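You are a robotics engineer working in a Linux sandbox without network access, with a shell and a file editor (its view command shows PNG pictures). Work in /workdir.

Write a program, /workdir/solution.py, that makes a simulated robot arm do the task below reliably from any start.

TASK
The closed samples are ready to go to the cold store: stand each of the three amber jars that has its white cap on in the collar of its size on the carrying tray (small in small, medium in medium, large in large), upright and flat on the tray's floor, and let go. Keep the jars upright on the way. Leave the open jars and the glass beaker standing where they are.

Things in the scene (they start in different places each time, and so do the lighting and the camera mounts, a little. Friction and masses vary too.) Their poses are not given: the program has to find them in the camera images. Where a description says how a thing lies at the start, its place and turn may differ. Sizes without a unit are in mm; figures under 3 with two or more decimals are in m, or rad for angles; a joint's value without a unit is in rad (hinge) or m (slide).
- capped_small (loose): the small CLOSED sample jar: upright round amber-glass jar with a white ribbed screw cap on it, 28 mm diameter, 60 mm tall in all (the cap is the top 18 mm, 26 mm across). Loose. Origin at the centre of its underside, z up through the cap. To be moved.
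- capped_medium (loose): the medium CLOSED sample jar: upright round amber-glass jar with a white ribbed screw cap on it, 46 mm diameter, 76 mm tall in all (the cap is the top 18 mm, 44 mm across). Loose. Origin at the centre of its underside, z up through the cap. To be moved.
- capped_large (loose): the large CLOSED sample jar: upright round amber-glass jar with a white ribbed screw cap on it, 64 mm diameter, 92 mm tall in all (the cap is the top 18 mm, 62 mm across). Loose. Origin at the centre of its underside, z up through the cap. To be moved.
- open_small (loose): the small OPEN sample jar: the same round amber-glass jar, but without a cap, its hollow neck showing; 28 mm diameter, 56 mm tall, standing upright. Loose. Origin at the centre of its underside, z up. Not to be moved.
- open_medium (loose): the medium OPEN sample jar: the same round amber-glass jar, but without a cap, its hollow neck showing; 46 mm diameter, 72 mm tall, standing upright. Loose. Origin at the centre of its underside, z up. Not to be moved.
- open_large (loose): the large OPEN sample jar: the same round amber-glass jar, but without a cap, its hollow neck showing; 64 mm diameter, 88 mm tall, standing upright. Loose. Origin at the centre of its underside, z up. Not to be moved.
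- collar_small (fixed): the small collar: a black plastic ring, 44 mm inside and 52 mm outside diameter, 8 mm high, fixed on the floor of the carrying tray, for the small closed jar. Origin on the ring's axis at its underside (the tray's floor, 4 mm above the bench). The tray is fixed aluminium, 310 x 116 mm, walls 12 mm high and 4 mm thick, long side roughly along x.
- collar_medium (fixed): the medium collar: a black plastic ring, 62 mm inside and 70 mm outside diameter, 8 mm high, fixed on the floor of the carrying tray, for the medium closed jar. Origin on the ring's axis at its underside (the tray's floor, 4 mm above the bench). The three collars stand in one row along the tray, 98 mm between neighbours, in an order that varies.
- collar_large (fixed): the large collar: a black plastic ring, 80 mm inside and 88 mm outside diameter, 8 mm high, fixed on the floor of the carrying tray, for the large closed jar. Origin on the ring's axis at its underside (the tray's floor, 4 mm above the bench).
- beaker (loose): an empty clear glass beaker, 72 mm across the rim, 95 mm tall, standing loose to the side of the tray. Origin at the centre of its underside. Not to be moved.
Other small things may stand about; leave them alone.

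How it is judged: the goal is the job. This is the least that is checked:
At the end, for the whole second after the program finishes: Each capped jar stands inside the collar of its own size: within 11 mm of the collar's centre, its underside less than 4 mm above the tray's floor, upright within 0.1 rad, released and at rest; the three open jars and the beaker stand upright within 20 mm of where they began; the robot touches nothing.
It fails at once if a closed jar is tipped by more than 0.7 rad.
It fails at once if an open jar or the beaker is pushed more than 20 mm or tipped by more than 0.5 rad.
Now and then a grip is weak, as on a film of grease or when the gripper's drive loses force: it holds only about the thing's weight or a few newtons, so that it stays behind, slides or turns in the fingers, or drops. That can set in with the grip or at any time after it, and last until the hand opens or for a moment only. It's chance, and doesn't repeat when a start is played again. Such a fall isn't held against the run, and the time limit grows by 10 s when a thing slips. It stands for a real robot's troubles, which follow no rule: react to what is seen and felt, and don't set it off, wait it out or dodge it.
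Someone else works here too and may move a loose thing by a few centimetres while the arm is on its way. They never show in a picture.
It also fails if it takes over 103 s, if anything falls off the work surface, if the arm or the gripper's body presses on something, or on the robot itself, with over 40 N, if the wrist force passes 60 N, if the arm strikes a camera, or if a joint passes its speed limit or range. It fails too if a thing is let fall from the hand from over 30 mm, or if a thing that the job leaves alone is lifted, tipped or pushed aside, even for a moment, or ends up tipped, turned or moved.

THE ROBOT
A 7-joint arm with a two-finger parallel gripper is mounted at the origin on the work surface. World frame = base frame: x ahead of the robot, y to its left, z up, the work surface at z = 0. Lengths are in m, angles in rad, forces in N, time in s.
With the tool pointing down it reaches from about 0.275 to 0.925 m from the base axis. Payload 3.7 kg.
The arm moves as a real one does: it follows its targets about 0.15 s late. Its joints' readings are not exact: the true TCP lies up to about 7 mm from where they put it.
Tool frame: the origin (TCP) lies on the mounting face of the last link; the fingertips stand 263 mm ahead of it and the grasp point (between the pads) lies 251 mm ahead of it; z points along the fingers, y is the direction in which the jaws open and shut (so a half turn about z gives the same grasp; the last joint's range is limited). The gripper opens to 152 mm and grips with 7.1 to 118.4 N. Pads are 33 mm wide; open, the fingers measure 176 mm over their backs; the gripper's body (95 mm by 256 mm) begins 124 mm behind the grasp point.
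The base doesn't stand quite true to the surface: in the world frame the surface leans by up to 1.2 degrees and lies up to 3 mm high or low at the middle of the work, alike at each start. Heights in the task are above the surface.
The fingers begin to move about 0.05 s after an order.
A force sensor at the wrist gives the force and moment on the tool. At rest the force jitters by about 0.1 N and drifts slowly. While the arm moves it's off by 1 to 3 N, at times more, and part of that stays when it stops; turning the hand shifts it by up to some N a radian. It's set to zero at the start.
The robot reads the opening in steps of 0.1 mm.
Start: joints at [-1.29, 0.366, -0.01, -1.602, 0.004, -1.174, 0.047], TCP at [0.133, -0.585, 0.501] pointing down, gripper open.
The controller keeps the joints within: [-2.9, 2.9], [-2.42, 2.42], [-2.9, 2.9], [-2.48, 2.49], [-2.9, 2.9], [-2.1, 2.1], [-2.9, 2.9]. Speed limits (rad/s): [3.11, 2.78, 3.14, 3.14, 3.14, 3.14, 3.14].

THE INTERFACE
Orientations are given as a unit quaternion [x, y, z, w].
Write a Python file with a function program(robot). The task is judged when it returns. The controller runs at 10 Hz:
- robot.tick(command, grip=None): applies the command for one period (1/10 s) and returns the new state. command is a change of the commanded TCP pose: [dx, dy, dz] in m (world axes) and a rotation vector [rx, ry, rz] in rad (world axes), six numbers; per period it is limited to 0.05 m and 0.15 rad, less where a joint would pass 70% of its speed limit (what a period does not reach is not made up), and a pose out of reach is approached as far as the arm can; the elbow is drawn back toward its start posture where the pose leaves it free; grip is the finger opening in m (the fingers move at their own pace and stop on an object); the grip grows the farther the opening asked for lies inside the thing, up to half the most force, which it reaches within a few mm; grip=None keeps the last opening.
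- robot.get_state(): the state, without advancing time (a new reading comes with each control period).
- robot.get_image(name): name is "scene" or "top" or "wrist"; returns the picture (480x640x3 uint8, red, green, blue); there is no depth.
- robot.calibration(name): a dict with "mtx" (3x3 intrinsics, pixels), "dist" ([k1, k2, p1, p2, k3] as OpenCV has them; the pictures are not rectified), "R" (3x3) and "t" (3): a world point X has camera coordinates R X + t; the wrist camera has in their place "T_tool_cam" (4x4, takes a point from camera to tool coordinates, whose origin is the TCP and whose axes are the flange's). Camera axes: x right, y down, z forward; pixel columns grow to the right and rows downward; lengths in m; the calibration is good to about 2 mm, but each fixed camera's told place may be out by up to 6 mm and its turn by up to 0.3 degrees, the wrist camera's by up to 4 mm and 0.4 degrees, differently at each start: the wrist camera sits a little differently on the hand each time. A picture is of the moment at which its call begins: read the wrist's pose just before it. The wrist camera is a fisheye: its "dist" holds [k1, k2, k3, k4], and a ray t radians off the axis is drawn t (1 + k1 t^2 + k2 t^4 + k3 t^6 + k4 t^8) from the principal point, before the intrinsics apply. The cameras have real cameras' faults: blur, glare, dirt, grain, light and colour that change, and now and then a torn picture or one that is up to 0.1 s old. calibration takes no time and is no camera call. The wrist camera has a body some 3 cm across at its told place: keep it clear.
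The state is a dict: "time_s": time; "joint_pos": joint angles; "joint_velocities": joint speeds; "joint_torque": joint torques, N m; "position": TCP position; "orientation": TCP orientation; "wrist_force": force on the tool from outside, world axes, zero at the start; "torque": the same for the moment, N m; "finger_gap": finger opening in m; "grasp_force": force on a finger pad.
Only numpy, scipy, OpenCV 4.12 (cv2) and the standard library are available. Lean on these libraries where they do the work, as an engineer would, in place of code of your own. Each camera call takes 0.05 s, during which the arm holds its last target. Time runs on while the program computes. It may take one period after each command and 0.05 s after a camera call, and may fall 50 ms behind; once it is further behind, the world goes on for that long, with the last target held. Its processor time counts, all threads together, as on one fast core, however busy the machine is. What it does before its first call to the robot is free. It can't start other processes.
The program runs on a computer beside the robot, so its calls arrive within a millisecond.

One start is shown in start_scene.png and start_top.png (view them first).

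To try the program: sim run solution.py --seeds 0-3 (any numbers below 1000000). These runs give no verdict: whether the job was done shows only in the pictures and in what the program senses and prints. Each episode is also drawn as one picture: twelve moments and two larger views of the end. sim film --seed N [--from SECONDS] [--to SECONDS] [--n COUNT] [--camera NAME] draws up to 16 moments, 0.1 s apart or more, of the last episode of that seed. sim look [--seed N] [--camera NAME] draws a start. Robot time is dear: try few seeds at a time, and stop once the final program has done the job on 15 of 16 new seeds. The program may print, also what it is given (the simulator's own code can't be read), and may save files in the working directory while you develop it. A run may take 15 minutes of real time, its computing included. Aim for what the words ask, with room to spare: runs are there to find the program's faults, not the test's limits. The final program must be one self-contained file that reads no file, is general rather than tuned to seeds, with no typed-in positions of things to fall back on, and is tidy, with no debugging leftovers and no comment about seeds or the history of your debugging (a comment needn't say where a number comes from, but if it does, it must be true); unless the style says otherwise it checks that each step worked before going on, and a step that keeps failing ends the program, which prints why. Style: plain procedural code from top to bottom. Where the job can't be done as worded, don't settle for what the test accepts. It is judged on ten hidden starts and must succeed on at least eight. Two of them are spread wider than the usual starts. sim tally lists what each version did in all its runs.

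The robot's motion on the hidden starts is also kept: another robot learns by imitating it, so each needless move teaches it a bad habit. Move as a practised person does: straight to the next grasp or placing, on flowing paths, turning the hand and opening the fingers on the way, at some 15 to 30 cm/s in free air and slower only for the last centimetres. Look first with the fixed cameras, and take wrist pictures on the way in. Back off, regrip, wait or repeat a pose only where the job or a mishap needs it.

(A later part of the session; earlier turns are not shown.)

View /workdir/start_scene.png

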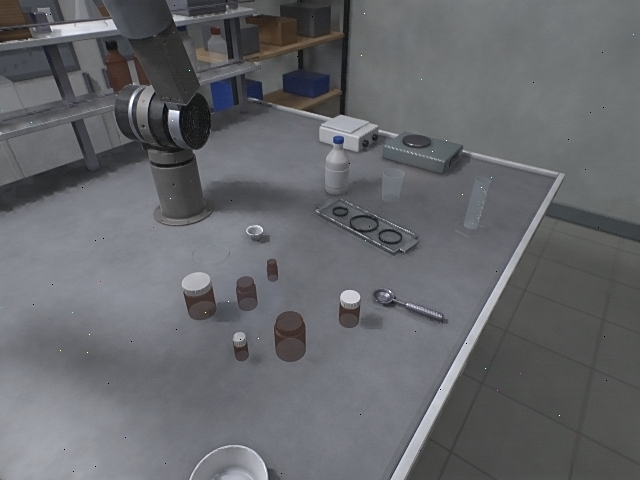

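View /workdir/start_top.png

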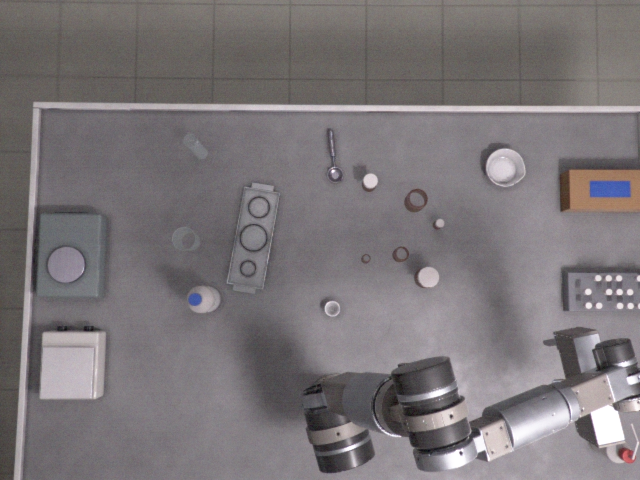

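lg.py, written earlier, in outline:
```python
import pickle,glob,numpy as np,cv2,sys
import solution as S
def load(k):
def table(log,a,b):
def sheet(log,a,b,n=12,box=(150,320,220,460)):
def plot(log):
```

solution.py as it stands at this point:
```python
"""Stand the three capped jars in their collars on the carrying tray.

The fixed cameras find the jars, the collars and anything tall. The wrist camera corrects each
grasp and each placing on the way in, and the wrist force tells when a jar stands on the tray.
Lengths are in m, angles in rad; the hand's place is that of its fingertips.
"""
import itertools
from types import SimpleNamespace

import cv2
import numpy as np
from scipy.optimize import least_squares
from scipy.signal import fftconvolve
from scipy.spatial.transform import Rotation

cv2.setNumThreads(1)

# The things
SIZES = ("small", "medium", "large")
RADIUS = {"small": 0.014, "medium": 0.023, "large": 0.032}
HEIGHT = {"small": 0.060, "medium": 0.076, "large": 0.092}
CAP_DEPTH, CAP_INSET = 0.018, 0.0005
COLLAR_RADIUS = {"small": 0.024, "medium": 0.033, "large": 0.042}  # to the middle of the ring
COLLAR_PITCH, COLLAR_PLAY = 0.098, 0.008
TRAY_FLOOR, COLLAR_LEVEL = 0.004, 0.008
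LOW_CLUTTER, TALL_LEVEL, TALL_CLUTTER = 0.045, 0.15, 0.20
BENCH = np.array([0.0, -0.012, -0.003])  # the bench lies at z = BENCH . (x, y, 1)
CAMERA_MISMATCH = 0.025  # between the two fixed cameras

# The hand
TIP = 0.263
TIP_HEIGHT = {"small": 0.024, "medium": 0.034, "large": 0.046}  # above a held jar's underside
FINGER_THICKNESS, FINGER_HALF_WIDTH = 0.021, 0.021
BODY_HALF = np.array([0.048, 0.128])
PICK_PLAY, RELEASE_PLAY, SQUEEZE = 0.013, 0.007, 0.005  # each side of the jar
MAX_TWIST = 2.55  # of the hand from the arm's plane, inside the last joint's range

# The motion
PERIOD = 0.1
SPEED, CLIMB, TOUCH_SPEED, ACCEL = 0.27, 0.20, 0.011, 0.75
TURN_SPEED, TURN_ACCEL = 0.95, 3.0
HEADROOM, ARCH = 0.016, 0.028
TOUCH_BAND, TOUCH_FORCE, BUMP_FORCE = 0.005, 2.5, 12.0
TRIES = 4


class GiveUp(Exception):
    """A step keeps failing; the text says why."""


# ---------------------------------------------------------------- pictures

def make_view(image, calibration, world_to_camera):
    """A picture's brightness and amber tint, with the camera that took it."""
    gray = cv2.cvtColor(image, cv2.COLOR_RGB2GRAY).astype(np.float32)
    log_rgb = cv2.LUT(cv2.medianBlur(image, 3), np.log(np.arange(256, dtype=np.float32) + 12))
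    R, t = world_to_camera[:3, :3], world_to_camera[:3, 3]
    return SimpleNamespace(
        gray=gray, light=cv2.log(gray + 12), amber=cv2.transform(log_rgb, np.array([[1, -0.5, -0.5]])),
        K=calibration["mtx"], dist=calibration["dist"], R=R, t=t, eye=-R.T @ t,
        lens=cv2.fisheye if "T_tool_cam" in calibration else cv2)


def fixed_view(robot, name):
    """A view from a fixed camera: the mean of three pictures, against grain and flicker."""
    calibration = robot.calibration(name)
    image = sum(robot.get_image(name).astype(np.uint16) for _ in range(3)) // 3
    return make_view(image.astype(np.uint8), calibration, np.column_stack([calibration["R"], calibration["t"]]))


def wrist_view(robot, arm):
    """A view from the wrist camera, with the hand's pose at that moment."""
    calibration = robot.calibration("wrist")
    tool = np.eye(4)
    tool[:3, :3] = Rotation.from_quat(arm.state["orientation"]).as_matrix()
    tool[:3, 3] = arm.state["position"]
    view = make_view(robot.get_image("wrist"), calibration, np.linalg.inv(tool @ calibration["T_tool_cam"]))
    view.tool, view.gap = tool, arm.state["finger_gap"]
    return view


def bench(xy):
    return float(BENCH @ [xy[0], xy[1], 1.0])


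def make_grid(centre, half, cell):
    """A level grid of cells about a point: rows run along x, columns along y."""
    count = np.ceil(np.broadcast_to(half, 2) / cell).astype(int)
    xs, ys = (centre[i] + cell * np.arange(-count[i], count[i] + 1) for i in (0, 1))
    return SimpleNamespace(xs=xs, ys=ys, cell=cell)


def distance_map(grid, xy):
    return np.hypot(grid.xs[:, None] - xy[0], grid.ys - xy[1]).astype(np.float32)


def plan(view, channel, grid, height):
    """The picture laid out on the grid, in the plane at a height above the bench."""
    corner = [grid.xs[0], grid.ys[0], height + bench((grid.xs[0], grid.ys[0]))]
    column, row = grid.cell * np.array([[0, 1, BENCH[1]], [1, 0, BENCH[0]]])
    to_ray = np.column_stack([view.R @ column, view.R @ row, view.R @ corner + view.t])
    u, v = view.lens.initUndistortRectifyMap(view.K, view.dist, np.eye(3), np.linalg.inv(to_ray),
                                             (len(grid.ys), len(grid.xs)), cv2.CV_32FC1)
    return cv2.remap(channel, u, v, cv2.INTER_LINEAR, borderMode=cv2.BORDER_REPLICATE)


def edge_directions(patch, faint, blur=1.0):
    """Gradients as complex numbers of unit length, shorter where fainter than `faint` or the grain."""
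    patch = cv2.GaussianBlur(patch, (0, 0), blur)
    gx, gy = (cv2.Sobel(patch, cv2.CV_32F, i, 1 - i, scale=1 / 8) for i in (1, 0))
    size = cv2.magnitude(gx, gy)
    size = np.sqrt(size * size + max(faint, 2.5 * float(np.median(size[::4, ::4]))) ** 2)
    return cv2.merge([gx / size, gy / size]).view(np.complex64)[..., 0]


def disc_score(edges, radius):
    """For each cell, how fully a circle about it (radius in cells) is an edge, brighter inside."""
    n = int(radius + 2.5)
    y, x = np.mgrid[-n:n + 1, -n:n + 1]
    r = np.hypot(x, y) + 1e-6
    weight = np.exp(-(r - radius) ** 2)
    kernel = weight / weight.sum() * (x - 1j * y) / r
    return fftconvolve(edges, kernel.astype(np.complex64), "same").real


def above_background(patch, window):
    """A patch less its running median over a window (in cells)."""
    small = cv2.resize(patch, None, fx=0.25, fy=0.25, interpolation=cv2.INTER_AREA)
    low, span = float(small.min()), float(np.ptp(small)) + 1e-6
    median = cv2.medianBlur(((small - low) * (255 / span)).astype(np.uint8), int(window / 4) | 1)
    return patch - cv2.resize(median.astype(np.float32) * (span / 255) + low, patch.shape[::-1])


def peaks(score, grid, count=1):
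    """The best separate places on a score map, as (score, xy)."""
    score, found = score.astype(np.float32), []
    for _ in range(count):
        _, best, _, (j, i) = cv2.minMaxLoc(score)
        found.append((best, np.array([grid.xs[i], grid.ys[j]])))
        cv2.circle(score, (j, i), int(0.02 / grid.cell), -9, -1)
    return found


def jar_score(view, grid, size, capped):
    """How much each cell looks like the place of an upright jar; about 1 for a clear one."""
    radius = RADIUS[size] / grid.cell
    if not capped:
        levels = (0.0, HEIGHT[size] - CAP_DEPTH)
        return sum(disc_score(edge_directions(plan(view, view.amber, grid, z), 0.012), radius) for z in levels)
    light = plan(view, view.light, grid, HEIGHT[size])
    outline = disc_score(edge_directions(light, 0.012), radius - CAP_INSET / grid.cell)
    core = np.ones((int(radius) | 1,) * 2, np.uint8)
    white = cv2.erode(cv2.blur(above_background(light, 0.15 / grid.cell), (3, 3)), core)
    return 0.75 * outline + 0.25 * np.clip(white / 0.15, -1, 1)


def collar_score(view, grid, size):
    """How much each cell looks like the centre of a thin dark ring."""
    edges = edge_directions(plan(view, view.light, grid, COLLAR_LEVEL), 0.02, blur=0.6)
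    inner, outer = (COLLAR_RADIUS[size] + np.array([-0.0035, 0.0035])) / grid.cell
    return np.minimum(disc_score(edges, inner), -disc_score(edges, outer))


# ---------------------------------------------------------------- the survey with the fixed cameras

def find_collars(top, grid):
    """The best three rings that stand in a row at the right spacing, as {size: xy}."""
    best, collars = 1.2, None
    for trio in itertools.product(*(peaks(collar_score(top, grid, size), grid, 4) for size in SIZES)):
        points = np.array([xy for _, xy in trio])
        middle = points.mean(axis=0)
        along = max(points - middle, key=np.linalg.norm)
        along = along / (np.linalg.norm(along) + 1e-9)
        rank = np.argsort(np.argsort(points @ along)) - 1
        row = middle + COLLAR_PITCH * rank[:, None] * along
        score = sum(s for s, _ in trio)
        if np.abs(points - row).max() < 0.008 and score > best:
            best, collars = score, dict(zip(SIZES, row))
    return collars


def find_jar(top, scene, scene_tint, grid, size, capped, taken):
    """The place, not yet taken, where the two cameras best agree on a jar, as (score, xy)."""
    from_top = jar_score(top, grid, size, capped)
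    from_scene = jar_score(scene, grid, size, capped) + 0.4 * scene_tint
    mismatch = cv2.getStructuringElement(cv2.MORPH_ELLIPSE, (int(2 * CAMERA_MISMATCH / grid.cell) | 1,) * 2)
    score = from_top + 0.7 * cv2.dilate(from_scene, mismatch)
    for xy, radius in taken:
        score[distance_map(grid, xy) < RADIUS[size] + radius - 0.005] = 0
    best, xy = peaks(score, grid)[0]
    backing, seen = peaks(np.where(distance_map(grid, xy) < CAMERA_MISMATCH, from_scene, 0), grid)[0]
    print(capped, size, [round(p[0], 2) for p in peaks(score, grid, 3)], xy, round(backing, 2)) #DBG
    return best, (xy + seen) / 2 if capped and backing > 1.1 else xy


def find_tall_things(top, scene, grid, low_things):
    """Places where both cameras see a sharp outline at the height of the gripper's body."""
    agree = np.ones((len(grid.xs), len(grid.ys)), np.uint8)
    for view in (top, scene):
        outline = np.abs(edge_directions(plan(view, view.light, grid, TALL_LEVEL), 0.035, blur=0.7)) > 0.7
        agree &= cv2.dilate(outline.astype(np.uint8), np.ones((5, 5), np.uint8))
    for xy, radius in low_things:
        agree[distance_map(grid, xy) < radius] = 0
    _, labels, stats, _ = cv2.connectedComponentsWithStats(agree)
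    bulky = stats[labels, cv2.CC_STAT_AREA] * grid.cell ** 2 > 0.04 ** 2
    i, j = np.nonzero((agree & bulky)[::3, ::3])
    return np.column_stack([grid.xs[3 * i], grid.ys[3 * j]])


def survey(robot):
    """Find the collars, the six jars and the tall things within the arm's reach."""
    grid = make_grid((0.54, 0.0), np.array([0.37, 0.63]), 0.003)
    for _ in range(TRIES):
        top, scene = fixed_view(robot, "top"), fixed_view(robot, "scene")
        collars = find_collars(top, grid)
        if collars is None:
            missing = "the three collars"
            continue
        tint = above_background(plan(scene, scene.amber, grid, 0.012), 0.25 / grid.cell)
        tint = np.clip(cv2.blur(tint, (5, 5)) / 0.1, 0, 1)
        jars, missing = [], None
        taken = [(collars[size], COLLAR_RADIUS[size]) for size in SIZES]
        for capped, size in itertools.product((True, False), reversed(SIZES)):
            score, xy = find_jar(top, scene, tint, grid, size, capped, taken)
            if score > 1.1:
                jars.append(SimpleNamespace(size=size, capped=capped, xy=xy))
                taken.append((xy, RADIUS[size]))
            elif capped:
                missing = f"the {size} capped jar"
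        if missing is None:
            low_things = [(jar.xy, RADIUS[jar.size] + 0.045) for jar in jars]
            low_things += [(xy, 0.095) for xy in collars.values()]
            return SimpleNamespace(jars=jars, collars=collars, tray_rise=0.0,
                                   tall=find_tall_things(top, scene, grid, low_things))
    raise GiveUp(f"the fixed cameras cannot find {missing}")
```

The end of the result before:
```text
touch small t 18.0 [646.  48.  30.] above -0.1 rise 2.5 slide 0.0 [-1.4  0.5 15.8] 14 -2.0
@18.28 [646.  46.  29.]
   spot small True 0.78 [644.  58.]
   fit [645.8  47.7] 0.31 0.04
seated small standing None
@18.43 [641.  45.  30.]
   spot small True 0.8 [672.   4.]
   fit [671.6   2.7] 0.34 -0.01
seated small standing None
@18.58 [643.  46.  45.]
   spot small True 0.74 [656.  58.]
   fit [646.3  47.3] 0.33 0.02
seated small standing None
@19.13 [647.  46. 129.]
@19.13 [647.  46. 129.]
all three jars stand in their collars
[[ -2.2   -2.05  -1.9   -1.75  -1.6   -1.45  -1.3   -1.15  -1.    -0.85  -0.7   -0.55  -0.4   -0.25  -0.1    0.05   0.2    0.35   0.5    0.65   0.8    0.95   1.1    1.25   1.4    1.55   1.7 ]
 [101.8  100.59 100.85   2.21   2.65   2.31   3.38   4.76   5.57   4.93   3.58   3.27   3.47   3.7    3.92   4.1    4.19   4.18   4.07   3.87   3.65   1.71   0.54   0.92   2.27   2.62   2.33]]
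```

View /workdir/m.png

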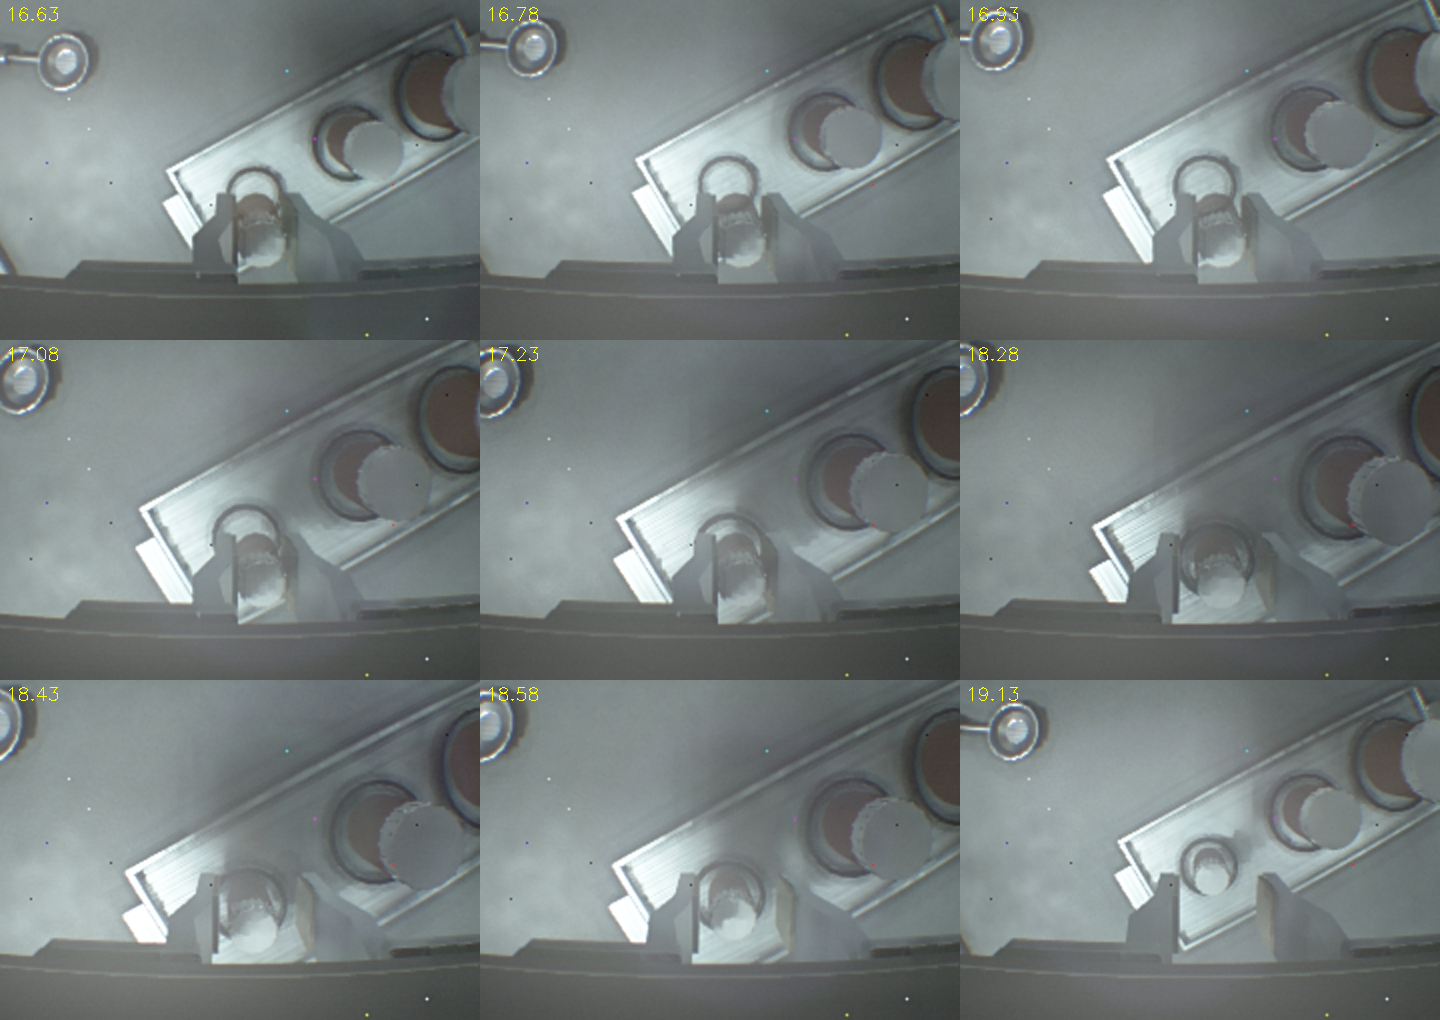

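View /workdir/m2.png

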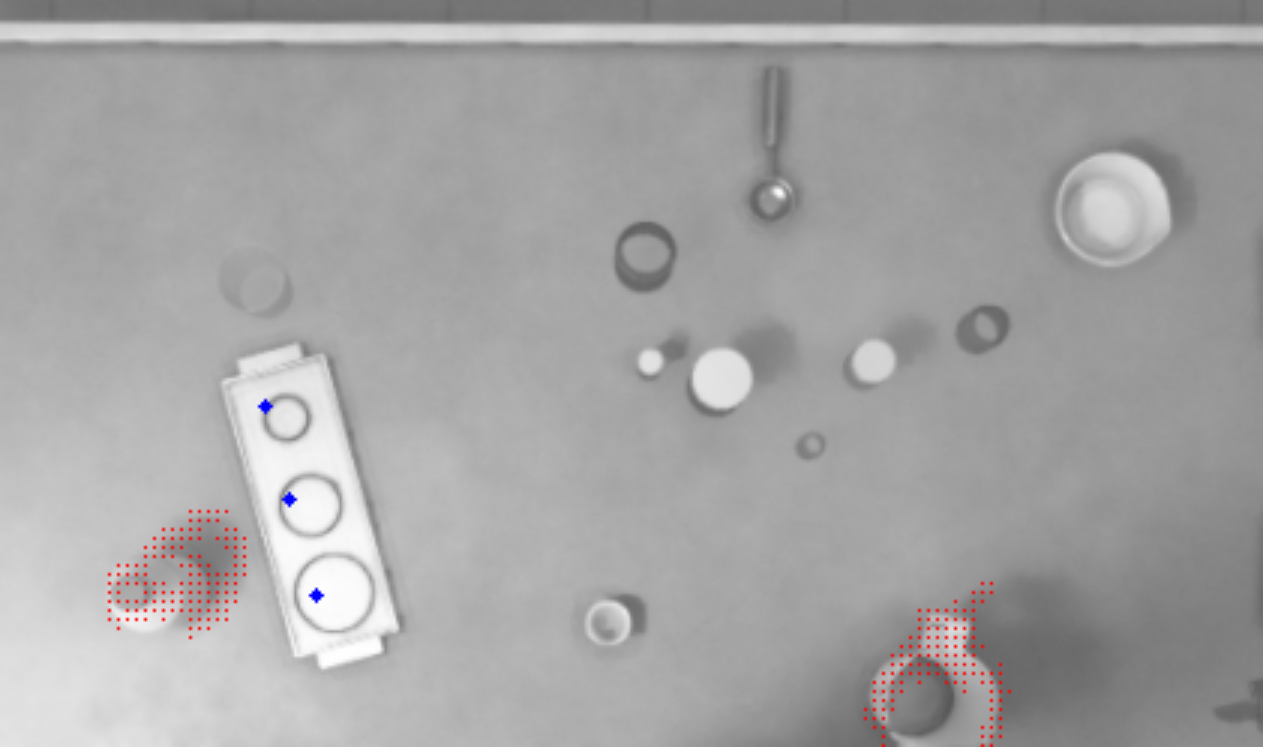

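```bash
cd /workdir; cat > t11.py <<'E'
from lg import *
np.set_printoptions(precision=2,suppress=True,linewidth=200)
ims=[];tw=[]
for k in [0,1,2,3,4,5,6,7,8,9,10,12,13,14,15,16,17]:
    cal,log=load(k)
    class R:
        def __init__(s): s.i=0
        def calibration(s,n): return cal[n]
        def get_image(s,n): s.i+=1; return log[s.i-1][2]
    for l in log:
        T=S.tool_pose(l[3]);t=np.arctan2(T[1,3],T[0,3])-np.arctan2(T[1,0],T[0,0]);tw.append((t,l[3]['joint_pos'][6]))
    w=S.survey(R());r=R();top=S.fixed_view(r,'top');scene=S.fixed_view(r,'scene');g=S.search_grid()
    def sc(v):
        return sum(S.disc_score(S.edge_directions(S.plan(v,v.light,g,z),0.003),r/g.cell) for z,r in((0,.029),(.095,.036)))
    a=np.abs(sc(top));b=cv2.dilate(np.abs(sc(scene)),np.ones((11,11),np.uint8));s=a+b
    for j in w.jars: s[S.distance_map(g,j.xy)<.07]=0
    for c in w.collars.values(): s[S.distance_map(g,c)<.085]=0
    for p in np.vstack([w.low,w.tall])[::3]: s[S.distance_map(g,p)<.035]=0
    print(k,[(round(q,2),p) for q,p in S.peaks(s,g,3)])
tw=np.array(tw);print(np.abs(tw[:,0]-tw[:,1]).max(),np.abs(tw[:,1]).max())
E
python3 t11.py
```

```text
0 [(2.92, array([ 0.57, -0.24])), (2.88, array([ 0.47, -0.24])), (2.6, array([ 0.47, -0.26]))]
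1 [(2.56, array([ 0.52, -0.31])), (2.08, array([ 0.52, -0.33])), (2.06, array([ 0.39, -0.39]))]
2 [(2.28, array([ 0.61, -0.38])), (1.94, array([ 0.61, -0.36])), (1.8, array([ 0.62, -0.4 ]))]
3 [(2.49, array([ 0.62, -0.41])), (2.15, array([ 0.69, -0.16])), (2.03, array([ 0.62, -0.43]))]
4 [(2.21, array([ 0.73, -0.51])), (2.1, array([ 0.4 , -0.45])), (1.84, array([ 0.39, -0.46]))]
5 [(2.21, array([0.31, 0.46])), (2.1, array([ 0.36, -0.45])), (2.07, array([ 0.59, -0.08]))]
6 [(2.06, array([ 0.74, -0.52])), (1.67, array([ 0.68, -0.1 ])), (1.66, array([ 0.53, -0.16]))]
7 [(2.94, array([ 0.4 , -0.11])), (2.51, array([ 0.38, -0.11])), (2.49, array([ 0.4 , -0.09]))]
8 [(2.53, array([0.63, 0.04])), (2.29, array([ 0.37, -0.37])), (2.21, array([0.65, 0.04]))]
9 [(2.08, array([ 0.56, -0.13])), (2.07, array([ 0.73, -0.52])), (2.0, array([0.46, 0.55]))]
10 [(2.93, array([ 0.67, -0.34])), (2.44, array([ 0.69, -0.35])), (2.38, array([ 0.54, -0.41]))]
12 [(2.49, array([ 0.42, -0.22])), (2.18, array([ 0.74, -0.53])), (2.04, array([ 0.43, -0.24]))]
13 [(2.05, array([0.23, 0.47])), (1.9, array([0.26, 0.53])), (1.86, array([0.21, 0.49]))]
14 [(2.33, array([ 0.5 , -0.31])), (1.96, array([0.31, 0.53])), (1.91, array([0.27, 0.47]))]
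15 [(2.14, array([ 0.74, -0.52])), (1.94, array([0.28, 0.57])), (1.82, array([0.26, 0.56]))]
16 [(2.72, array([0.48, 0.03])), (2.09, array([0.5 , 0.03])), (2.01, array([0.3 , 0.53]))]
17 [(2.74, array([ 0.58, -0.16])), (2.57, array([ 0.59, -0.15])), (2.1, array([ 0.73, -0.52]))]
0.21274915553991758 2.658238311753648
```

```bash
cd /workdir; python3 - <<'E'
s=open('solution.py').read()
def rep(a,b,new):
    global s
    i=s.index(a); j=s.index(b,i) if b else len(s)
    s=s[:i]+new+s[j:]
def sub(a,b):
    global s
    assert a in s,a
    s=s.replace(a,b)
rep("def search_grid","def find_jar",'''def amber_tint(scene, grid):
    """For each cell, whether the scene camera sees amber glass there, from 0 to 1."""
    tint = above_background(plan(scene, scene.amber, grid, 0.012), 0.25 / grid.cell)
    return np.clip(cv2.blur(tint, (5, 5)) / 0.1, 0, 1)


''')
sub("def find_jar(top, scene, scene_tint, size,","def find_jar(top, scene, scene_tint, grid, size,")
sub("    grid = search_grid()\n    from_top","    from_top")
sub("    grid = search_grid()\n","    grid = make_grid((0.54, 0.0), np.array([0.37, 0.63]), 0.003)  # all the bench ahead that the arm reaches\n")
sub("amber_tint(scene)\n","amber_tint(scene, grid)\n")
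sub("find_jar(top, scene, tint, size","find_jar(top, scene, tint, grid, size")
rep("def spot_jar","def glass_tint",'''def spot_jar(view, world, jar, reach):
    """A jar's rough place within reach of where it was last seen, or None."""
    grid = make_grid(jar.xy, reach + RADIUS[jar.size] + 0.008, 0.002 if reach < 0.1 else 0.003)
    score, least = jar_score(view, grid, jar.size, jar.capped), JAR_SPOTTED
    if view.lens is not cv2.fisheye:  # from the side an empty collar looks like a cap, but has no glass
        score, least = score + 0.4 * amber_tint(view, grid), JAR_FOUND
    distance = distance_map(grid, jar.xy)
    score = np.where(distance < reach, score - 0.08 * distance / reach, 0)
    for other in world.jars:
        if other is not jar:
            score[distance_map(grid, other.xy) < 0.022] = 0
    best, xy = peaks(score, grid)[0]
    if DBG: print("   spot", jar.size, jar.capped, round(best, 2), np.round(xy * 1000)) #DBG
    return xy if best > least else None


''')
sub("JAR_FOUND, CLEAR_OUTLINE, CLEAR_TINT = 1.1, 0.40, 0.04","JAR_FOUND, JAR_SPOTTED = 1.1, 0.84\nCLEAR_OUTLINE, FAINT_OUTLINE, CLEAR_TINT = 0.40, 0.27, 0.04")
sub("def sight_jar(view, world, jar):","def sight_jar(view, world, jar, vouched=False):")
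sub("the glass has to show.\n","the glass has to show,\n    unless another sense has vouched for the place: then a faint outline there will do.\n")
sub("    return xy if contrast > CLEAR_OUTLINE and glass","    if vouched and contrast > FAINT_OUTLINE and np.linalg.norm(xy - jar.xy) < 0.014:\n        return xy\n    return xy if contrast > CLEAR_OUTLINE and glass")
sub("def crowding(world, jar, xy, yaws, play):","def crowding(world, jar, xy, yaws, play, elbow_room):")
sub("room / 0.022","room / elbow_room")
sub("YAWS, RELEASE_PLAY)","YAWS, RELEASE_PLAY, 0.016)")
sub("YAWS, PICK_PLAY)","YAWS, PICK_PLAY, 0.022)")
sub("placing_cost(world, jar) + 0.5 *","placing_cost(world, jar) + 0.7 *")
sub("placing_cost(world, jar) + 0.4 *","placing_cost(world, jar) + 0.5 *")
sub("0.022) + 0.5 * abs","0.022) + 0.7 * abs")
rep("def find_again","def reach_for",'''def find_again(robot, arm, world, jar):
    """Look for a jar that is not where it was: from above and behind it, and with the scene camera."""
    go_to(robot, arm, world, np.append(jar.xy - turn_matrix(arm.yaw) @ [0.05, 0], LOOKOUT_HEIGHT))
    for reach in (0.08, 0.2, 0.4):
        view = wrist_view(robot, arm)
        xy = sight_jar(view, world, jar)
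        if xy is None:
            xy = spot_jar(view, world, jar, min(reach, 0.2))
        if xy is None:
            xy = spot_jar(fixed_view(robot, "scene"), world, jar, reach)
        if xy is not None:
            jar.xy = xy
            return
        drive(robot, arm)
    raise GiveUp(f"the {jar.size} jar is nowhere to be seen standing upright")


''')
sub("sightings, misses = [], 0","sightings, misses, vouched = [], 0, False")
sub("            sightings.append(sight_jar(view, world, jar))\n","            sightings.append(sight_jar(view, world, jar, vouched))\n")
rep("                moved = spot_jar(fixed","            if misses > 8",'''                xy = spot_jar(fixed_view(robot, "scene", 1), world, jar, 0.075)
                vouched = xy is not None
                if vouched and np.linalg.norm(xy - jar.xy) > 0.012:
                    jar.xy = xy
''')
sub("sightings.append(sight_jar(wrist_view(robot, arm), world, jar))","sightings.append(sight_jar(wrist_view(robot, arm), world, jar, vouched=not lost))")
sub("    arm.place = arm.place + [0, 0, SETTLING]\n","    arm.place[2] = min(arm.place[2] + SETTLING, fingertips(arm.state)[2] + 0.001)\n    arm.velocity = np.zeros(3)\n")
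open('solution.py','w').write(s)
E
cat solution.py
```

```text
"""Stand the three capped jars in their collars on the carrying tray.

The fixed cameras find the jars, the collars and anything tall. The wrist camera corrects each
grasp and each placing on the way in, and the wrist force tells when a jar stands on the tray.
Lengths are in m, angles in rad. Places are in the bench's frame (z = 0 on its surface), and the
hand's place is that of its fingertips.
"""
import itertools
from types import SimpleNamespace

import cv2
import numpy as np
from scipy.optimize import least_squares
from scipy.signal import fftconvolve
from scipy.spatial.transform import Rotation

cv2.setNumThreads(1)
np.set_printoptions(suppress=True) #DBG

# The things
SIZES = ("small", "medium", "large")
RADIUS = {"small": 0.014, "medium": 0.023, "large": 0.032}
HEIGHT = {"small": 0.060, "medium": 0.076, "large": 0.092}
CAP_DEPTH, CAP_INSET = 0.018, 0.0005
COLLAR_RADIUS = {"small": 0.024, "medium": 0.033, "large": 0.042}  # to the middle of the ring
COLLAR_PITCH, COLLAR_PLAY = 0.098, 0.008
TRAY_FLOOR, COLLAR_LEVEL = 0.004, 0.008
LOW_CLUTTER, TALL_LEVEL, TALL_CLUTTER = 0.05, 0.15, 0.20

# The installation: the bench's pose in the base frame, and how far the fixed cameras may disagree
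BENCH = np.eye(4)
BENCH[:3, :3] = Rotation.from_rotvec([-0.012, 0.0, 0.0]).as_matrix()
BENCH[2, 3] = -0.003
CAMERA_MISMATCH = 0.025
SCENE_WEIGHT = 0.7  # the scene camera is the nearer one, so its errors in turn matter less

# The hand
TIP = 0.263  # ahead of the TCP
TIP_HEIGHT = {"small": 0.025, "medium": 0.034, "large": 0.046}  # above a held jar's underside
FINGER_THICKNESS, FINGER_HALF_WIDTH = 0.021, 0.021
BODY_HALF = np.array([0.048, 0.128])
PICK_PLAY, RELEASE_PLAY, SQUEEZE = 0.014, 0.009, 0.005  # each side of the jar
BODY_EDGE = -0.45  # slope of the wrist camera's last clear ray past the gripper's body
LIGHT_SQUEEZE = 0.0003  # about 12 N: the jar slides in the pads before the wrist is loaded hard
MAX_TWIST = 2.55  # of the hand from the arm's plane, inside the last joint's range
YAWS = np.arange(-3.2, 3.21, 0.05)

# Scores that count as a find
JAR_FOUND, JAR_SPOTTED = 1.1, 0.84
CLEAR_OUTLINE, FAINT_OUTLINE, CLEAR_TINT = 0.40, 0.27, 0.04
DBG = False #DBG

# The motion
PERIOD, PICTURE_TIME = 0.1, 0.05
SPEED, CLIMB, ACCEL, BRAKE = 0.27, 0.19, 0.8, 0.55
TURN_SPEED, TURN_ACCEL = 0.95, 3.0
HEADROOM, ARCH = 0.016, 0.028  # of a path over the things below it, and its rise above that
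TOUCH_SPEED, TOUCH_EASE, TOUCH_BAND = 0.012, 0.27, 0.0025
SETTLING = 0.003  # the arm creeps this much lower after a descent, and would press a gripped jar down
TOUCH_FORCE, BUMP_FORCE, FIRM_GRIP = 4.0, 12.0, 25.0
LOOK_RANGE, LOOKOUT_HEIGHT = 0.14, 0.19
TRIES, PATIENCE = 5, 120  # attempts at a jar; periods for a move


class GiveUp(Exception):
    """A step keeps failing; the text says why."""


# ---------------------------------------------------------------- pictures

def make_view(image, calibration, bench_to_camera):
    """A picture's brightness and amber tint, with the camera that took it."""
    gray = cv2.cvtColor(image, cv2.COLOR_RGB2GRAY).astype(np.float32)
    log_rgb = cv2.LUT(cv2.medianBlur(image, 3), np.log(np.arange(256, dtype=np.float32) + 12))
    R, t = bench_to_camera[:3, :3], bench_to_camera[:3, 3]
    return SimpleNamespace(
        gray=gray, light=cv2.log(gray + 12), amber=cv2.transform(log_rgb, np.array([[1, -0.5, -0.5]])),
        K=calibration["mtx"], dist=calibration["dist"], R=R, t=t, eye=-R.T @ t,
        lens=cv2.fisheye if "T_tool_cam" in calibration else cv2)


def fixed_view(robot, name, count=3):
    """A view from a fixed camera: the mean of a few pictures, against grain and flicker."""
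    calibration = robot.calibration(name)
    image = sum(robot.get_image(name).astype(np.uint16) for _ in range(count)) // count
    return make_view(image.astype(np.uint8), calibration, np.column_stack([calibration["R"], calibration["t"]]) @ BENCH)


def tool_pose(state):
    """The tool frame in the bench's frame, as the joints read."""
    pose = np.eye(4)
    pose[:3, :3] = Rotation.from_quat(state["orientation"]).as_matrix()
    pose[:3, 3] = state["position"]
    return np.linalg.inv(BENCH) @ pose


def wrist_view(robot, arm):
    """A view from the wrist camera, with the hand's pose at that moment."""
    calibration, tool = robot.calibration("wrist"), tool_pose(arm.state)
    view = make_view(robot.get_image("wrist"), calibration, np.linalg.inv(tool @ calibration["T_tool_cam"]))
    view.tool, view.gap = tool, arm.state["finger_gap"]
    arm.step = PERIOD + PICTURE_TIME
    return view


def make_grid(centre, half, cell):
    """A level grid of cells about a point: rows run along x, columns along y."""
    count = np.ceil(np.broadcast_to(half, 2) / cell).astype(int)
    xs, ys = (centre[i] + cell * np.arange(-count[i], count[i] + 1) for i in (0, 1))
    return SimpleNamespace(xs=xs, ys=ys, cell=cell)


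def distance_map(grid, xy):
    return np.hypot(grid.xs[:, None] - xy[0], grid.ys - xy[1]).astype(np.float32)


def plan(view, channel, grid, height):
    """The picture laid out on the grid, in the plane at a height above the bench."""
    corner = view.R @ [grid.xs[0], grid.ys[0], height] + view.t
    to_ray = np.column_stack([grid.cell * view.R[:, 1], grid.cell * view.R[:, 0], corner])
    u, v = view.lens.initUndistortRectifyMap(view.K, view.dist, np.eye(3), np.linalg.inv(to_ray),
                                             (len(grid.ys), len(grid.xs)), cv2.CV_32FC1)
    return cv2.remap(channel, u, v, cv2.INTER_LINEAR, borderMode=cv2.BORDER_REPLICATE)


def edge_directions(patch, faint, blur=1.0):
    """Gradients as complex numbers of unit length, shorter where fainter than `faint` or the grain."""
    patch = cv2.GaussianBlur(patch, (0, 0), blur)
    gx, gy = (cv2.Sobel(patch, cv2.CV_32F, i, 1 - i, scale=1 / 8) for i in (1, 0))
    size = cv2.magnitude(gx, gy)
    size = np.sqrt(size * size + max(faint, 2.5 * float(np.median(size[::4, ::4]))) ** 2)
    return cv2.merge([gx / size, gy / size]).view(np.complex64)[..., 0]


def disc_score(edges, radius):
    """For each cell, how fully a circle about it (radius in cells) is an edge, brighter inside."""
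    n = int(radius + 2.5)
    y, x = np.mgrid[-n:n + 1, -n:n + 1]
    r = np.hypot(x, y) + 1e-6
    weight = np.exp(-(r - radius) ** 2)
    kernel = weight / weight.sum() * (x - 1j * y) / r
    return fftconvolve(edges, kernel.astype(np.complex64), "same").real


def above_background(patch, window):
    """A patch less its running median over a window (in cells)."""
    small = cv2.resize(patch, None, fx=0.25, fy=0.25, interpolation=cv2.INTER_AREA)
    low, span = float(small.min()), float(np.ptp(small)) + 1e-6
    median = cv2.medianBlur(((small - low) * (255 / span)).astype(np.uint8), int(window / 4) | 1)
    return patch - cv2.resize(median.astype(np.float32) * (span / 255) + low, patch.shape[::-1])


def peaks(score, grid, count=1):
    """The best separate places on a score map, as (score, xy)."""
    score, found = score.astype(np.float32), []
    for _ in range(count):
        _, best, _, (j, i) = cv2.minMaxLoc(score)
        found.append((best, np.array([grid.xs[i], grid.ys[j]])))
        cv2.circle(score, (j, i), int(0.02 / grid.cell), -9, -1)
    return found


def jar_score(view, grid, size, capped):
    """How much each cell looks like the place of an upright jar; about 1 for a clear one."""
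    radius = RADIUS[size] / grid.cell
    if not capped:
        levels = (0.0, HEIGHT[size] - CAP_DEPTH)
        return sum(disc_score(edge_directions(plan(view, view.amber, grid, z), 0.012), radius) for z in levels)
    light = plan(view, view.light, grid, HEIGHT[size])
    outline = disc_score(edge_directions(light, 0.012), radius - CAP_INSET / grid.cell)
    core = np.ones((int(radius) | 1,) * 2, np.uint8)
    white = cv2.erode(cv2.blur(above_background(light, 0.15 / grid.cell), (3, 3)), core)
    return 0.75 * outline + 0.25 * np.clip(white / 0.15, -1, 1)


def collar_score(view, grid, size):
    """How much each cell looks like the centre of a thin dark ring."""
    edges = edge_directions(plan(view, view.light, grid, COLLAR_LEVEL), 0.02, blur=0.6)
    inner, outer = (COLLAR_RADIUS[size] + np.array([-0.0035, 0.0035])) / grid.cell
    return np.minimum(disc_score(edges, inner), -disc_score(edges, outer))


# ---------------------------------------------------------------- the survey with the fixed cameras

def find_collars(top, grid):
    """The best three rings that stand in a row at the right spacing, as {size: xy}."""
    best, collars = 1.2, None
    for trio in itertools.product(*(peaks(collar_score(top, grid, size), grid, 4) for size in SIZES)):
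        points = np.array([xy for _, xy in trio])
        middle = points.mean(axis=0)
        along = max(points - middle, key=np.linalg.norm)
        along = along / (np.linalg.norm(along) + 1e-9)
        rank = np.argsort(np.argsort(points @ along)) - 1
        row = middle + COLLAR_PITCH * rank[:, None] * along
        score = sum(s for s, _ in trio)
        if np.abs(points - row).max() < 0.008 and score > best:
            best, collars = score, dict(zip(SIZES, row))
    return collars


def amber_tint(scene, grid):
    """For each cell, whether the scene camera sees amber glass there, from 0 to 1."""
    tint = above_background(plan(scene, scene.amber, grid, 0.012), 0.25 / grid.cell)
    return np.clip(cv2.blur(tint, (5, 5)) / 0.1, 0, 1)


def find_jar(top, scene, scene_tint, grid, size, capped, taken):
    """The place, not yet taken, where the two cameras best agree on a jar.

    Returns the score, the place as the top camera has it, and how far from that the scene camera
    has it (None if it is not clear there).
    """
    from_top = jar_score(top, grid, size, capped)
    from_scene = jar_score(scene, grid, size, capped) + 0.4 * scene_tint
    mismatch = cv2.getStructuringElement(cv2.MORPH_ELLIPSE, (int(2 * CAMERA_MISMATCH / grid.cell) | 1,) * 2)
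    score = from_top + 0.7 * cv2.dilate(from_scene, mismatch)
    for xy, radius in taken:
        score[distance_map(grid, xy) < RADIUS[size] + radius - 0.005] = 0
    best, xy = peaks(score, grid)[0]
    backing, seen = peaks(np.where(distance_map(grid, xy) < CAMERA_MISMATCH, from_scene, 0), grid)[0]
    if DBG: print(capped, size, [round(p[0], 2) for p in peaks(score, grid, 3)], xy, round(backing, 2)) #DBG
    return best, xy, seen - xy if backing > JAR_FOUND else None


def strange_outlines(view, grid, height, faint, known):
    """The cells near a sharp outline at a height, leaving out those of known things (x, y, z, radius)."""
    outline = (np.abs(edge_directions(plan(view, view.light, grid, height), faint, blur=0.7)) > 0.7).astype(np.uint8)
    for *point, radius in known:
        scale = (view.eye[2] - height) / (view.eye[2] - point[2])
        x, y, _ = view.eye + (point - view.eye) * scale
        centre = round((y - grid.ys[0]) / grid.cell), round((x - grid.xs[0]) / grid.cell)
        cv2.circle(outline, centre, round(radius * scale / grid.cell), 0, -1)
    return outline


def find_clutter(top, scene, grid, jars, collars):
    """Points of other things on the bench: those as high as the fingers go, and as the gripper's body."""
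    known = [(*jar.xy, z, RADIUS[jar.size] + 0.018) for jar in jars for z in np.linspace(0, HEIGHT[jar.size], 5)]
    ends = max(itertools.combinations(collars.values(), 2), key=lambda pair: np.linalg.norm(pair[0] - pair[1]))
    known += [(*(ends[0] + share * (ends[1] - ends[0])), 0.0, 0.082) for share in np.linspace(-0.15, 1.15, 9)]
    found = []
    for height, faint, least in ((0.02, 0.06, 0.025), (TALL_LEVEL, 0.035, 0.065)):
        seen = [cv2.dilate(strange_outlines(view, grid, height, faint, known), np.ones((5, 5), np.uint8))
                for view in (top, scene)]
        _, labels, stats, _ = cv2.connectedComponentsWithStats(seen[0] & seen[1])
        bulky = (labels > 0) & (stats[labels, cv2.CC_STAT_AREA] * grid.cell ** 2 > least ** 2)
        i, j = np.nonzero(bulky[::3, ::3])
        found.append(np.column_stack([grid.xs[3 * i], grid.ys[3 * j]]))
    return found


def survey(robot):
    """Find the collars, the six jars and the tall things within the arm's reach."""
    grid = make_grid((0.54, 0.0), np.array([0.37, 0.63]), 0.003)  # all the bench ahead that the arm reaches
    for _ in range(TRIES):
        top, scene = fixed_view(robot, "top"), fixed_view(robot, "scene")
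        collars = find_collars(top, grid)
        if collars is None:
            missing = "the three collars"
            continue
        tint = amber_tint(scene, grid)
        jars, mismatches, missing = [], [], None
        taken = [(collars[size], COLLAR_RADIUS[size]) for size in SIZES]
        for capped, size in itertools.product((True, False), reversed(SIZES)):
            score, xy, mismatch = find_jar(top, scene, tint, grid, size, capped, taken)
            if score > JAR_FOUND:
                jars.append(SimpleNamespace(size=size, capped=capped, xy=xy))
                taken.append((xy, RADIUS[size]))
                if capped and mismatch is not None:
                    mismatches.append(mismatch)
            elif capped:
                missing = f"the {size} capped jar"
        if missing is None:
            shift = SCENE_WEIGHT * np.median(mismatches or [np.zeros(2)], axis=0)
            for jar in jars:
                jar.xy = jar.xy + shift
            collars = {size: xy + shift for size, xy in collars.items()}
            low, tall = find_clutter(top, scene, grid, jars, collars)
            return SimpleNamespace(jars=jars, collars=collars, low=low, tall=tall, tray_rise=0.0, tray_seen=False)
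    raise GiveUp(f"the fixed cameras cannot find {missing}")


# ---------------------------------------------------------------- measuring with the wrist camera

def sample(view, channel, points):
    """The wrist picture's values at points in space (an array of any shape by 3)."""
    rays = points.reshape(-1, 3) @ view.R.T + view.t
    pixels = cv2.fisheye.distortPoints((rays[:, :2] / rays[:, 2:])[None], view.K, view.dist)
    pixels = pixels.astype(np.float32).reshape(len(points), -1, 2)
    return cv2.remap(channel, pixels, None, cv2.INTER_LINEAR).reshape(points.shape[:-1])


def in_sight(view, points):
    """Whether points are clear of the gripper's body and fingers, seen from the wrist camera."""
    eye, points = ((p - view.tool[:3, 3]) @ view.tool[:3, :3] for p in (view.eye, np.asarray(points)))
    slope = (points - eye) / (points[..., 2:] - eye[2])
    at_tips = eye + slope * (TIP - eye[2])
    behind_fingers = (at_tips[..., 0] < FINGER_HALF_WIDTH) & (abs(at_tips[..., 1]) < view.gap / 2 + 0.04)
    return (slope[..., 0] > BODY_EDGE) & ~behind_fingers


def compass(count):
    angles = np.linspace(0, 2 * np.pi, count, endpoint=False)
    return np.column_stack([np.cos(angles), np.sin(angles), np.zeros(count)])


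def outline_contrast(view, size, bases):
    """How well a capped jar standing at each of the given places explains the wrist picture.
< truncated lines 309-559 >
...zeros(3), 0.0
    drive(robot, arm, grip=grip)


def closing_speed(distance, top, step, brake=BRAKE):
    """The signed speed, up to `top`, from which braking ends after the distance."""
    half = brake * step / 2
    return np.sign(distance) * min(top, np.sqrt(2 * brake * abs(distance) + half ** 2) - half, abs(distance) / step)


def steer(robot, arm, goal, yaw, floor, may_descend, grip=None, landing=False):
    """One period of a move that rises to the floor height, arches over and comes down on the goal.

    The hand goes below the floor height only when allowed and in line with the goal. A landing
    eases into a slow speed above the goal and keeps it. Returns whether it is coming down.
    """
    way, height, turn = goal[:2] - arm.place[:2], arm.place[2], yaw - arm.yaw
    distance = np.linalg.norm(way)
    low = height < floor - HEADROOM
    in_line = distance < (0.010 if height < floor else 0.006) and abs(turn) < 0.12
    speed = closing_speed(distance, SPEED, arm.step)
    time_left = max(distance / SPEED + speed / (2 * BRAKE), np.sqrt(2 * distance / BRAKE) if distance < 0.06 else 0)
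    spin = closing_speed(turn, min(TURN_SPEED, abs(turn) / max(time_left - 0.35, arm.step)), arm.step, TURN_ACCEL / 1.5)
    arch = floor + ARCH * min(1.0, np.sqrt(max(distance - speed * arm.step, 0) / 0.1))
    if in_line and may_descend and landing:
        above = max(height - goal[2] - TOUCH_BAND, 0)
        climb = -min(CLIMB, TOUCH_SPEED + above / (TOUCH_EASE + arm.step / 2))
    elif in_line and may_descend:
        climb = closing_speed(goal[2] - height, CLIMB, arm.step)
    elif height < floor or (arm.velocity[2] > 0.01 and height < arch):
        climb = closing_speed(arch - height, CLIMB, arm.step)
    elif distance > 0.12 and height - floor < 0.85 * CLIMB * time_left:  # no lower yet than need be
        climb = 0.0
    else:
        glide = min((height - floor) / max(time_left, abs(turn) / TURN_SPEED, arm.step), CLIMB)
        climb = -min(glide, max(height - arch, 0) / arm.step, closing_speed(height - floor + 0.008, CLIMB, arm.step))
    if low and not in_line:
        speed = spin = 0.0
    velocity = np.append(way / (distance + 1e-9) * speed, climb)
    drive(robot, arm, velocity * min(1.0, 1.1 * SPEED / (np.linalg.norm(velocity) + 1e-9)), spin, grip)
    return in_line and may_descend


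def go_to(robot, arm, world, goal, grip=None):
    """Move the empty hand to a place above the things, and stop there."""
    for _ in range(PATIENCE):
        floor = max(skyline(world, arm.place[:2], goal[:2]) + HEADROOM, goal[2])
        steer(robot, arm, goal, arm.yaw, floor, True, grip)
        if np.linalg.norm(fingertips(arm.state) - goal) < 0.008:
            return
    raise GiveUp("the hand cannot reach a place to look from")


# ---------------------------------------------------------------- the steps of the job

def find_again(robot, arm, world, jar):
    """Look for a jar that is not where it was: from above and behind it, and with the scene camera."""
    go_to(robot, arm, world, np.append(jar.xy - turn_matrix(arm.yaw) @ [0.05, 0], LOOKOUT_HEIGHT))
    for reach in (0.08, 0.2, 0.4):
        view = wrist_view(robot, arm)
        xy = sight_jar(view, world, jar)
        if xy is None:
            xy = spot_jar(view, world, jar, min(reach, 0.2))
        if xy is None:
            xy = spot_jar(fixed_view(robot, "scene"), world, jar, reach)
        if xy is not None:
            jar.xy = xy
            return
        drive(robot, arm)
    raise GiveUp(f"the {jar.size} jar is nowhere to be seen standing upright")


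def reach_for(robot, arm, world, jar, sure):
    """Bring the open fingers down around a jar, following it with the wrist camera.

    `sure` says that the wrist camera has just seen it. Returns False if it had to be looked for anew.
    """
    opening = 2 * (RADIUS[jar.size] + PICK_PLAY)
    yaw = picking_yaw(world, jar, arm.yaw)
    sightings, misses, vouched = [], 0, False
    for period in range(PATIENCE):
        level, tips = ground(world, jar.xy), fingertips(arm.state)
        top, depth = level + HEIGHT[jar.size], level + TIP_HEIGHT[jar.size]
        distance = np.linalg.norm(tips[:2] - jar.xy)
        if distance < LOOK_RANGE and (tips[2] > top - 0.005 or not sure):
            view = wrist_view(robot, arm)
            sightings.append(sight_jar(view, world, jar, vouched))
            xy = agreed(sightings, None if sure else jar.xy)
            misses = 0 if xy is not None else misses + (sure or distance < 0.06)
            if xy is not None:
                jar.xy, sure = xy, True
            elif misses > 1 and tips[2] > top:  # it may have been moved, and now be behind a finger
                sure = False
                xy = spot_jar(fixed_view(robot, "scene", 1), world, jar, 0.075)
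                vouched = xy is not None
                if vouched and np.linalg.norm(xy - jar.xy) > 0.012:
                    jar.xy = xy
            if misses > 8 and not sure:
                print(f"the {jar.size} jar is not where it was")
                find_again(robot, arm, world, jar)
                return False
            if tips[2] > top + HEADROOM:
                watch_neighbour(view, world, jar, period)
                yaw = picking_yaw(world, jar, yaw)
        goal = np.append(jar.xy + turn_matrix(yaw) @ [0, arm.jaw_middle], depth)
        floor = skyline(world, arm.place[:2], goal[:2]) + HEADROOM
        ready = sure and arm.state["finger_gap"] > opening - 0.012
        free = distance < 0.02 or tips[2] > floor - HEADROOM
        steer(robot, arm, goal, yaw, floor, ready, opening if free else None)
        if np.linalg.norm(felt(arm)) > BUMP_FORCE and period > 2:
            print(f"the fingers met something on the way to the {jar.size} jar")
            give_way(robot, arm)
            find_again(robot, arm, world, jar)
            return False
        if ready and np.linalg.norm(fingertips(arm.state) - goal) < 0.0055:
            return True
    raise GiveUp(f"the hand cannot reach the {jar.size} jar")


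def watch_neighbour(view, world, jar, turn):
    """Update the place of one of the jars near the fingers, each in turn."""
    near = [other for other in world.jars if other is not jar and np.linalg.norm(other.xy - jar.xy) < 0.15
            and in_sight(view, [[*other.xy, 0], [*other.xy, HEIGHT[other.size]]]).all()]
    if near:
        other = near[turn % len(near)]
        xy = spot_jar(view, world, other, 0.06)
        if xy is not None:
            other.xy = xy


def close_firmly(robot, arm, jar):
    """Close the fingers. Returns whether they press firmly on something of the jar's width."""
    width = 2 * RADIUS[jar.size]
    for _ in range(6):
        drive(robot, arm, grip=width - 2 * SQUEEZE)
        if arm.state["grasp_force"] > FIRM_GRIP and abs(arm.state["finger_gap"] - width) < 0.004:
            return True
    print(f"no firm grip on the {jar.size} jar")
    print(arm.state["grasp_force"], arm.state["finger_gap"]) #DBG
    let_go(robot, arm, jar)
    return False


def grasp(robot, arm, world, jar):
    """Grip the jar. Returns how it sits in the hand, or None if no firm grip is found."""
    arm.place[2] = min(arm.place[2] + SETTLING, fingertips(arm.state)[2] + 0.001)
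    arm.velocity = np.zeros(3)
    if not (close_firmly(robot, arm, jar) or close_firmly(robot, arm, jar)):
        return None
    view, level = wrist_view(robot, arm), ground(world, jar.xy)
    xy, contrast = fit_jar(view, jar.size, jar.xy, level)
    base = np.linalg.solve(view.tool, [*(xy if contrast > CLEAR_OUTLINE else jar.xy), level, 1])[:3]
    if contrast > CLEAR_OUTLINE:
        arm.jaw_middle = base[1]
    base[1] = arm.jaw_middle
    print("grasp", jar.size, "t %.1f" % arm.state["time_s"], np.round(xy * 1000), np.round(base * 1000, 1), round(contrast, 2), np.round(felt(arm), 1), round(arm.yaw, 2)) #DBG
    return SimpleNamespace(base=base, gap=arm.state["finger_gap"], slide=0.0, weak_periods=0, slipped=False)


def let_go(robot, arm, jar):
    """Open the fingers clear of the jar."""
    opening = 2 * (RADIUS[jar.size] + RELEASE_PLAY)
    give_way(robot, arm, opening)
    for _ in range(10):
        if arm.state["finger_gap"] > opening - RELEASE_PLAY:
            return
        drive(robot, arm)
    raise GiveUp("the fingers do not open")


def feel_grip(arm, jar, hold):
    """Note what the fingers tell of a slip. Returns whether the jar is still between them."""
    narrowed = hold.gap - arm.state["finger_gap"]
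    if narrowed > 0.0012:  # the pads have slid up to the narrower cap
        hold.slide = max(hold.slide, HEIGHT[jar.size] - CAP_DEPTH - (hold.base[2] - TIP))
    hold.weak_periods = hold.weak_periods + 1 if arm.state["grasp_force"] < FIRM_GRIP else 0
    hold.slipped |= hold.slide > 0 or hold.weak_periods > 0
    return narrowed < 0.005


def carry(robot, arm, world, jar, hold):
    """Carry the held jar to its collar and lower it until it stands.

    Returns "standing" if it met the tray's floor at the expected height, "unsure" if it was lowered
    without that, "put back" if the grip gave on the lift, and "lost" if it left the fingers.
    """
    yaw, origin = placing_yaw(world, jar, arm.yaw), jar.xy
    trays, slides, put_back, eased = [], [], False, False
    for _ in range(PATIENCE):
        if not eased and not feel_grip(arm, jar, hold):
            return "lost"
        if hold.slipped and DBG: print("  slip", round(arm.state["time_s"], 1), arm.state["finger_gap"], round(arm.state["grasp_force"]), round(hold.slide, 4), np.round(fingertips(arm.state) * 1000)) #DBG
        base = held_base(tool_pose(arm.state), hold, hold.slide)
        jar.xy = base[:2]
        if (hold.weak_periods > 1 or hold.slide > 0.015) and np.linalg.norm(arm.place[:2] - origin) < 0.015:
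            put_back, yaw = True, arm.yaw
        near = not put_back and np.linalg.norm(jar.xy - world.collars[jar.size]) < LOOK_RANGE
        if not eased and (hold.slipped or near and base[2] > 0.02) or near and not world.tray_seen:
            view = wrist_view(robot, arm)
            slides.append(sight_slide(view, jar.size, hold))
            slide = agreed(slides)
            if slide is not None and slide > hold.slide + (0.004 if hold.slipped else 0.007):
                hold.slide = slide
            if near:
                trays.append(sight_tray(view, world))
                update_tray(world, trays)

        spot = origin if put_back else world.collars[jar.size]
        hang = hold.base[2] - TIP + hold.slide
        level = TRAY_FLOOR if on_tray(world, spot) else 0.0
        goal = np.append(spot - turn_matrix(yaw) @ (hold.base[:2] * [1, -1]), level + hang)
        floor = skyline(world, arm.place[:2], spot, jar) + HEADROOM + hang
        doubt = 0.006 if hold.slide > 0 else 0.0
        grip = arm.state["finger_gap"] - LIGHT_SQUEEZE if eased and not hold.weak_periods else None
        lowering = steer(robot, arm, goal + [0, 0, doubt], yaw, floor, put_back or world.tray_seen, grip, landing=True)
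        above = fingertips(arm.state)[2] - goal[2]
        eased |= lowering and arm.velocity[2] < 0 and above < 0.014 + doubt
        touched = felt(arm)[2] > (TOUCH_FORCE if above < 0.010 + doubt else BUMP_FORCE)
        overdue = above < -doubt - (0.004 if hold.weak_periods else 0.008)
        if lowering and arm.velocity[2] < 0 and (touched or overdue):
            print("touch", jar.size, "t %.1f" % arm.state["time_s"], np.round(goal * 1000), "above %.1f rise %.1f slide %.1f" % (above * 1000, world.tray_rise * 1000, hold.slide * 1000), np.round(felt(arm), 1), round(arm.state["grasp_force"]), round(arm.yaw, 2)) #DBG
            jar.xy = spot
            return "put back" if put_back else "standing" if touched and above < 0.005 and not hold.slipped else "unsure"
    raise GiveUp(f"the {jar.size} jar cannot be brought to its collar")


def update_tray(world, sightings):
    """Take the collars' places from the wrist camera's sightings, once these are borne out."""
    expected = np.append([world.collars[size] for size in SIZES], world.tray_rise)
    tray = agreed(sightings, None if world.tray_seen else expected)
    if tray is not None:
        world.collars, world.tray_rise, world.tray_seen = dict(zip(SIZES, tray[:6].reshape(3, 2))), tray[6], True
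    elif len(sightings) > 30 and not world.tray_seen:
        raise GiveUp("the wrist camera cannot make out the collars")


def in_collar(world, jar):
    return np.linalg.norm(jar.xy - world.collars[jar.size]) < COLLAR_PLAY


def see_where_it_stands(robot, arm, world, jar, outcome):
    """Update the place of a jar that has left the hand: while rising from it, or braking if it was lost."""
    lost = outcome == "lost"
    velocity, opening = ((0, 0, 0), 2 * (RADIUS[jar.size] + PICK_PLAY)) if lost else ((0, 0, CLIMB / 2), None)
    sightings = []
    for _ in range(6 if lost else 3):
        drive(robot, arm, velocity, grip=opening)
        sightings.append(sight_jar(wrist_view(robot, arm), world, jar, vouched=not lost))
        xy = agreed(sightings, jar.xy if outcome == "standing" else None)
        print("seated", jar.size, outcome, None if xy is None else np.round((xy - world.collars[jar.size]) * 1000, 1)) #DBG
        if xy is not None:
            jar.xy = xy
            return
    if outcome != "standing":  # glare can hide a jar, but one felt to land is where it was put
        find_again(robot, arm, world, jar)


def move_jar(robot, arm, world, jar):
    """Pick one jar and stand it in its collar, trying again after a mishap."""
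    outcome = None
    for _ in range(TRIES):
        in_hand = reach_for(robot, arm, world, jar, sure=outcome == "put back")
        hold = grasp(robot, arm, world, jar) if in_hand else None
        outcome = None if hold is None else carry(robot, arm, world, jar, hold)
        if outcome is None:
            continue
        if outcome != "lost":
            let_go(robot, arm, jar)
        if outcome == "put back":
            print(f"the grip on the {jar.size} jar gave way on the lift")
            continue
        if outcome == "lost":
            print(f"the {jar.size} jar slipped out of the fingers")
            print(arm.state["time_s"], fingertips(arm.state)) #DBG
        see_where_it_stands(robot, arm, world, jar, outcome)
        if in_collar(world, jar):
            return
    raise GiveUp(f"the {jar.size} jar is not in its collar after {TRIES} attempts")


def program(robot):
    try:
        world = survey(robot)
        arm = take_arm(robot)
        jars = sorted((jar for jar in world.jars if jar.capped), key=lambda jar: np.linalg.norm(jar.xy - arm.place[:2]))
        for jar in jars:
            move_jar(robot, arm, world, jar)
        go_to(robot, arm, world, np.append(arm.place[:2], max(HEIGHT.values()) + 0.04))
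        wrist_view(robot, arm), robot.get_image("scene") #DBG
        print("all three jars stand in their collars")
    except GiveUp as reason:
        print("stopped:", reason)
```

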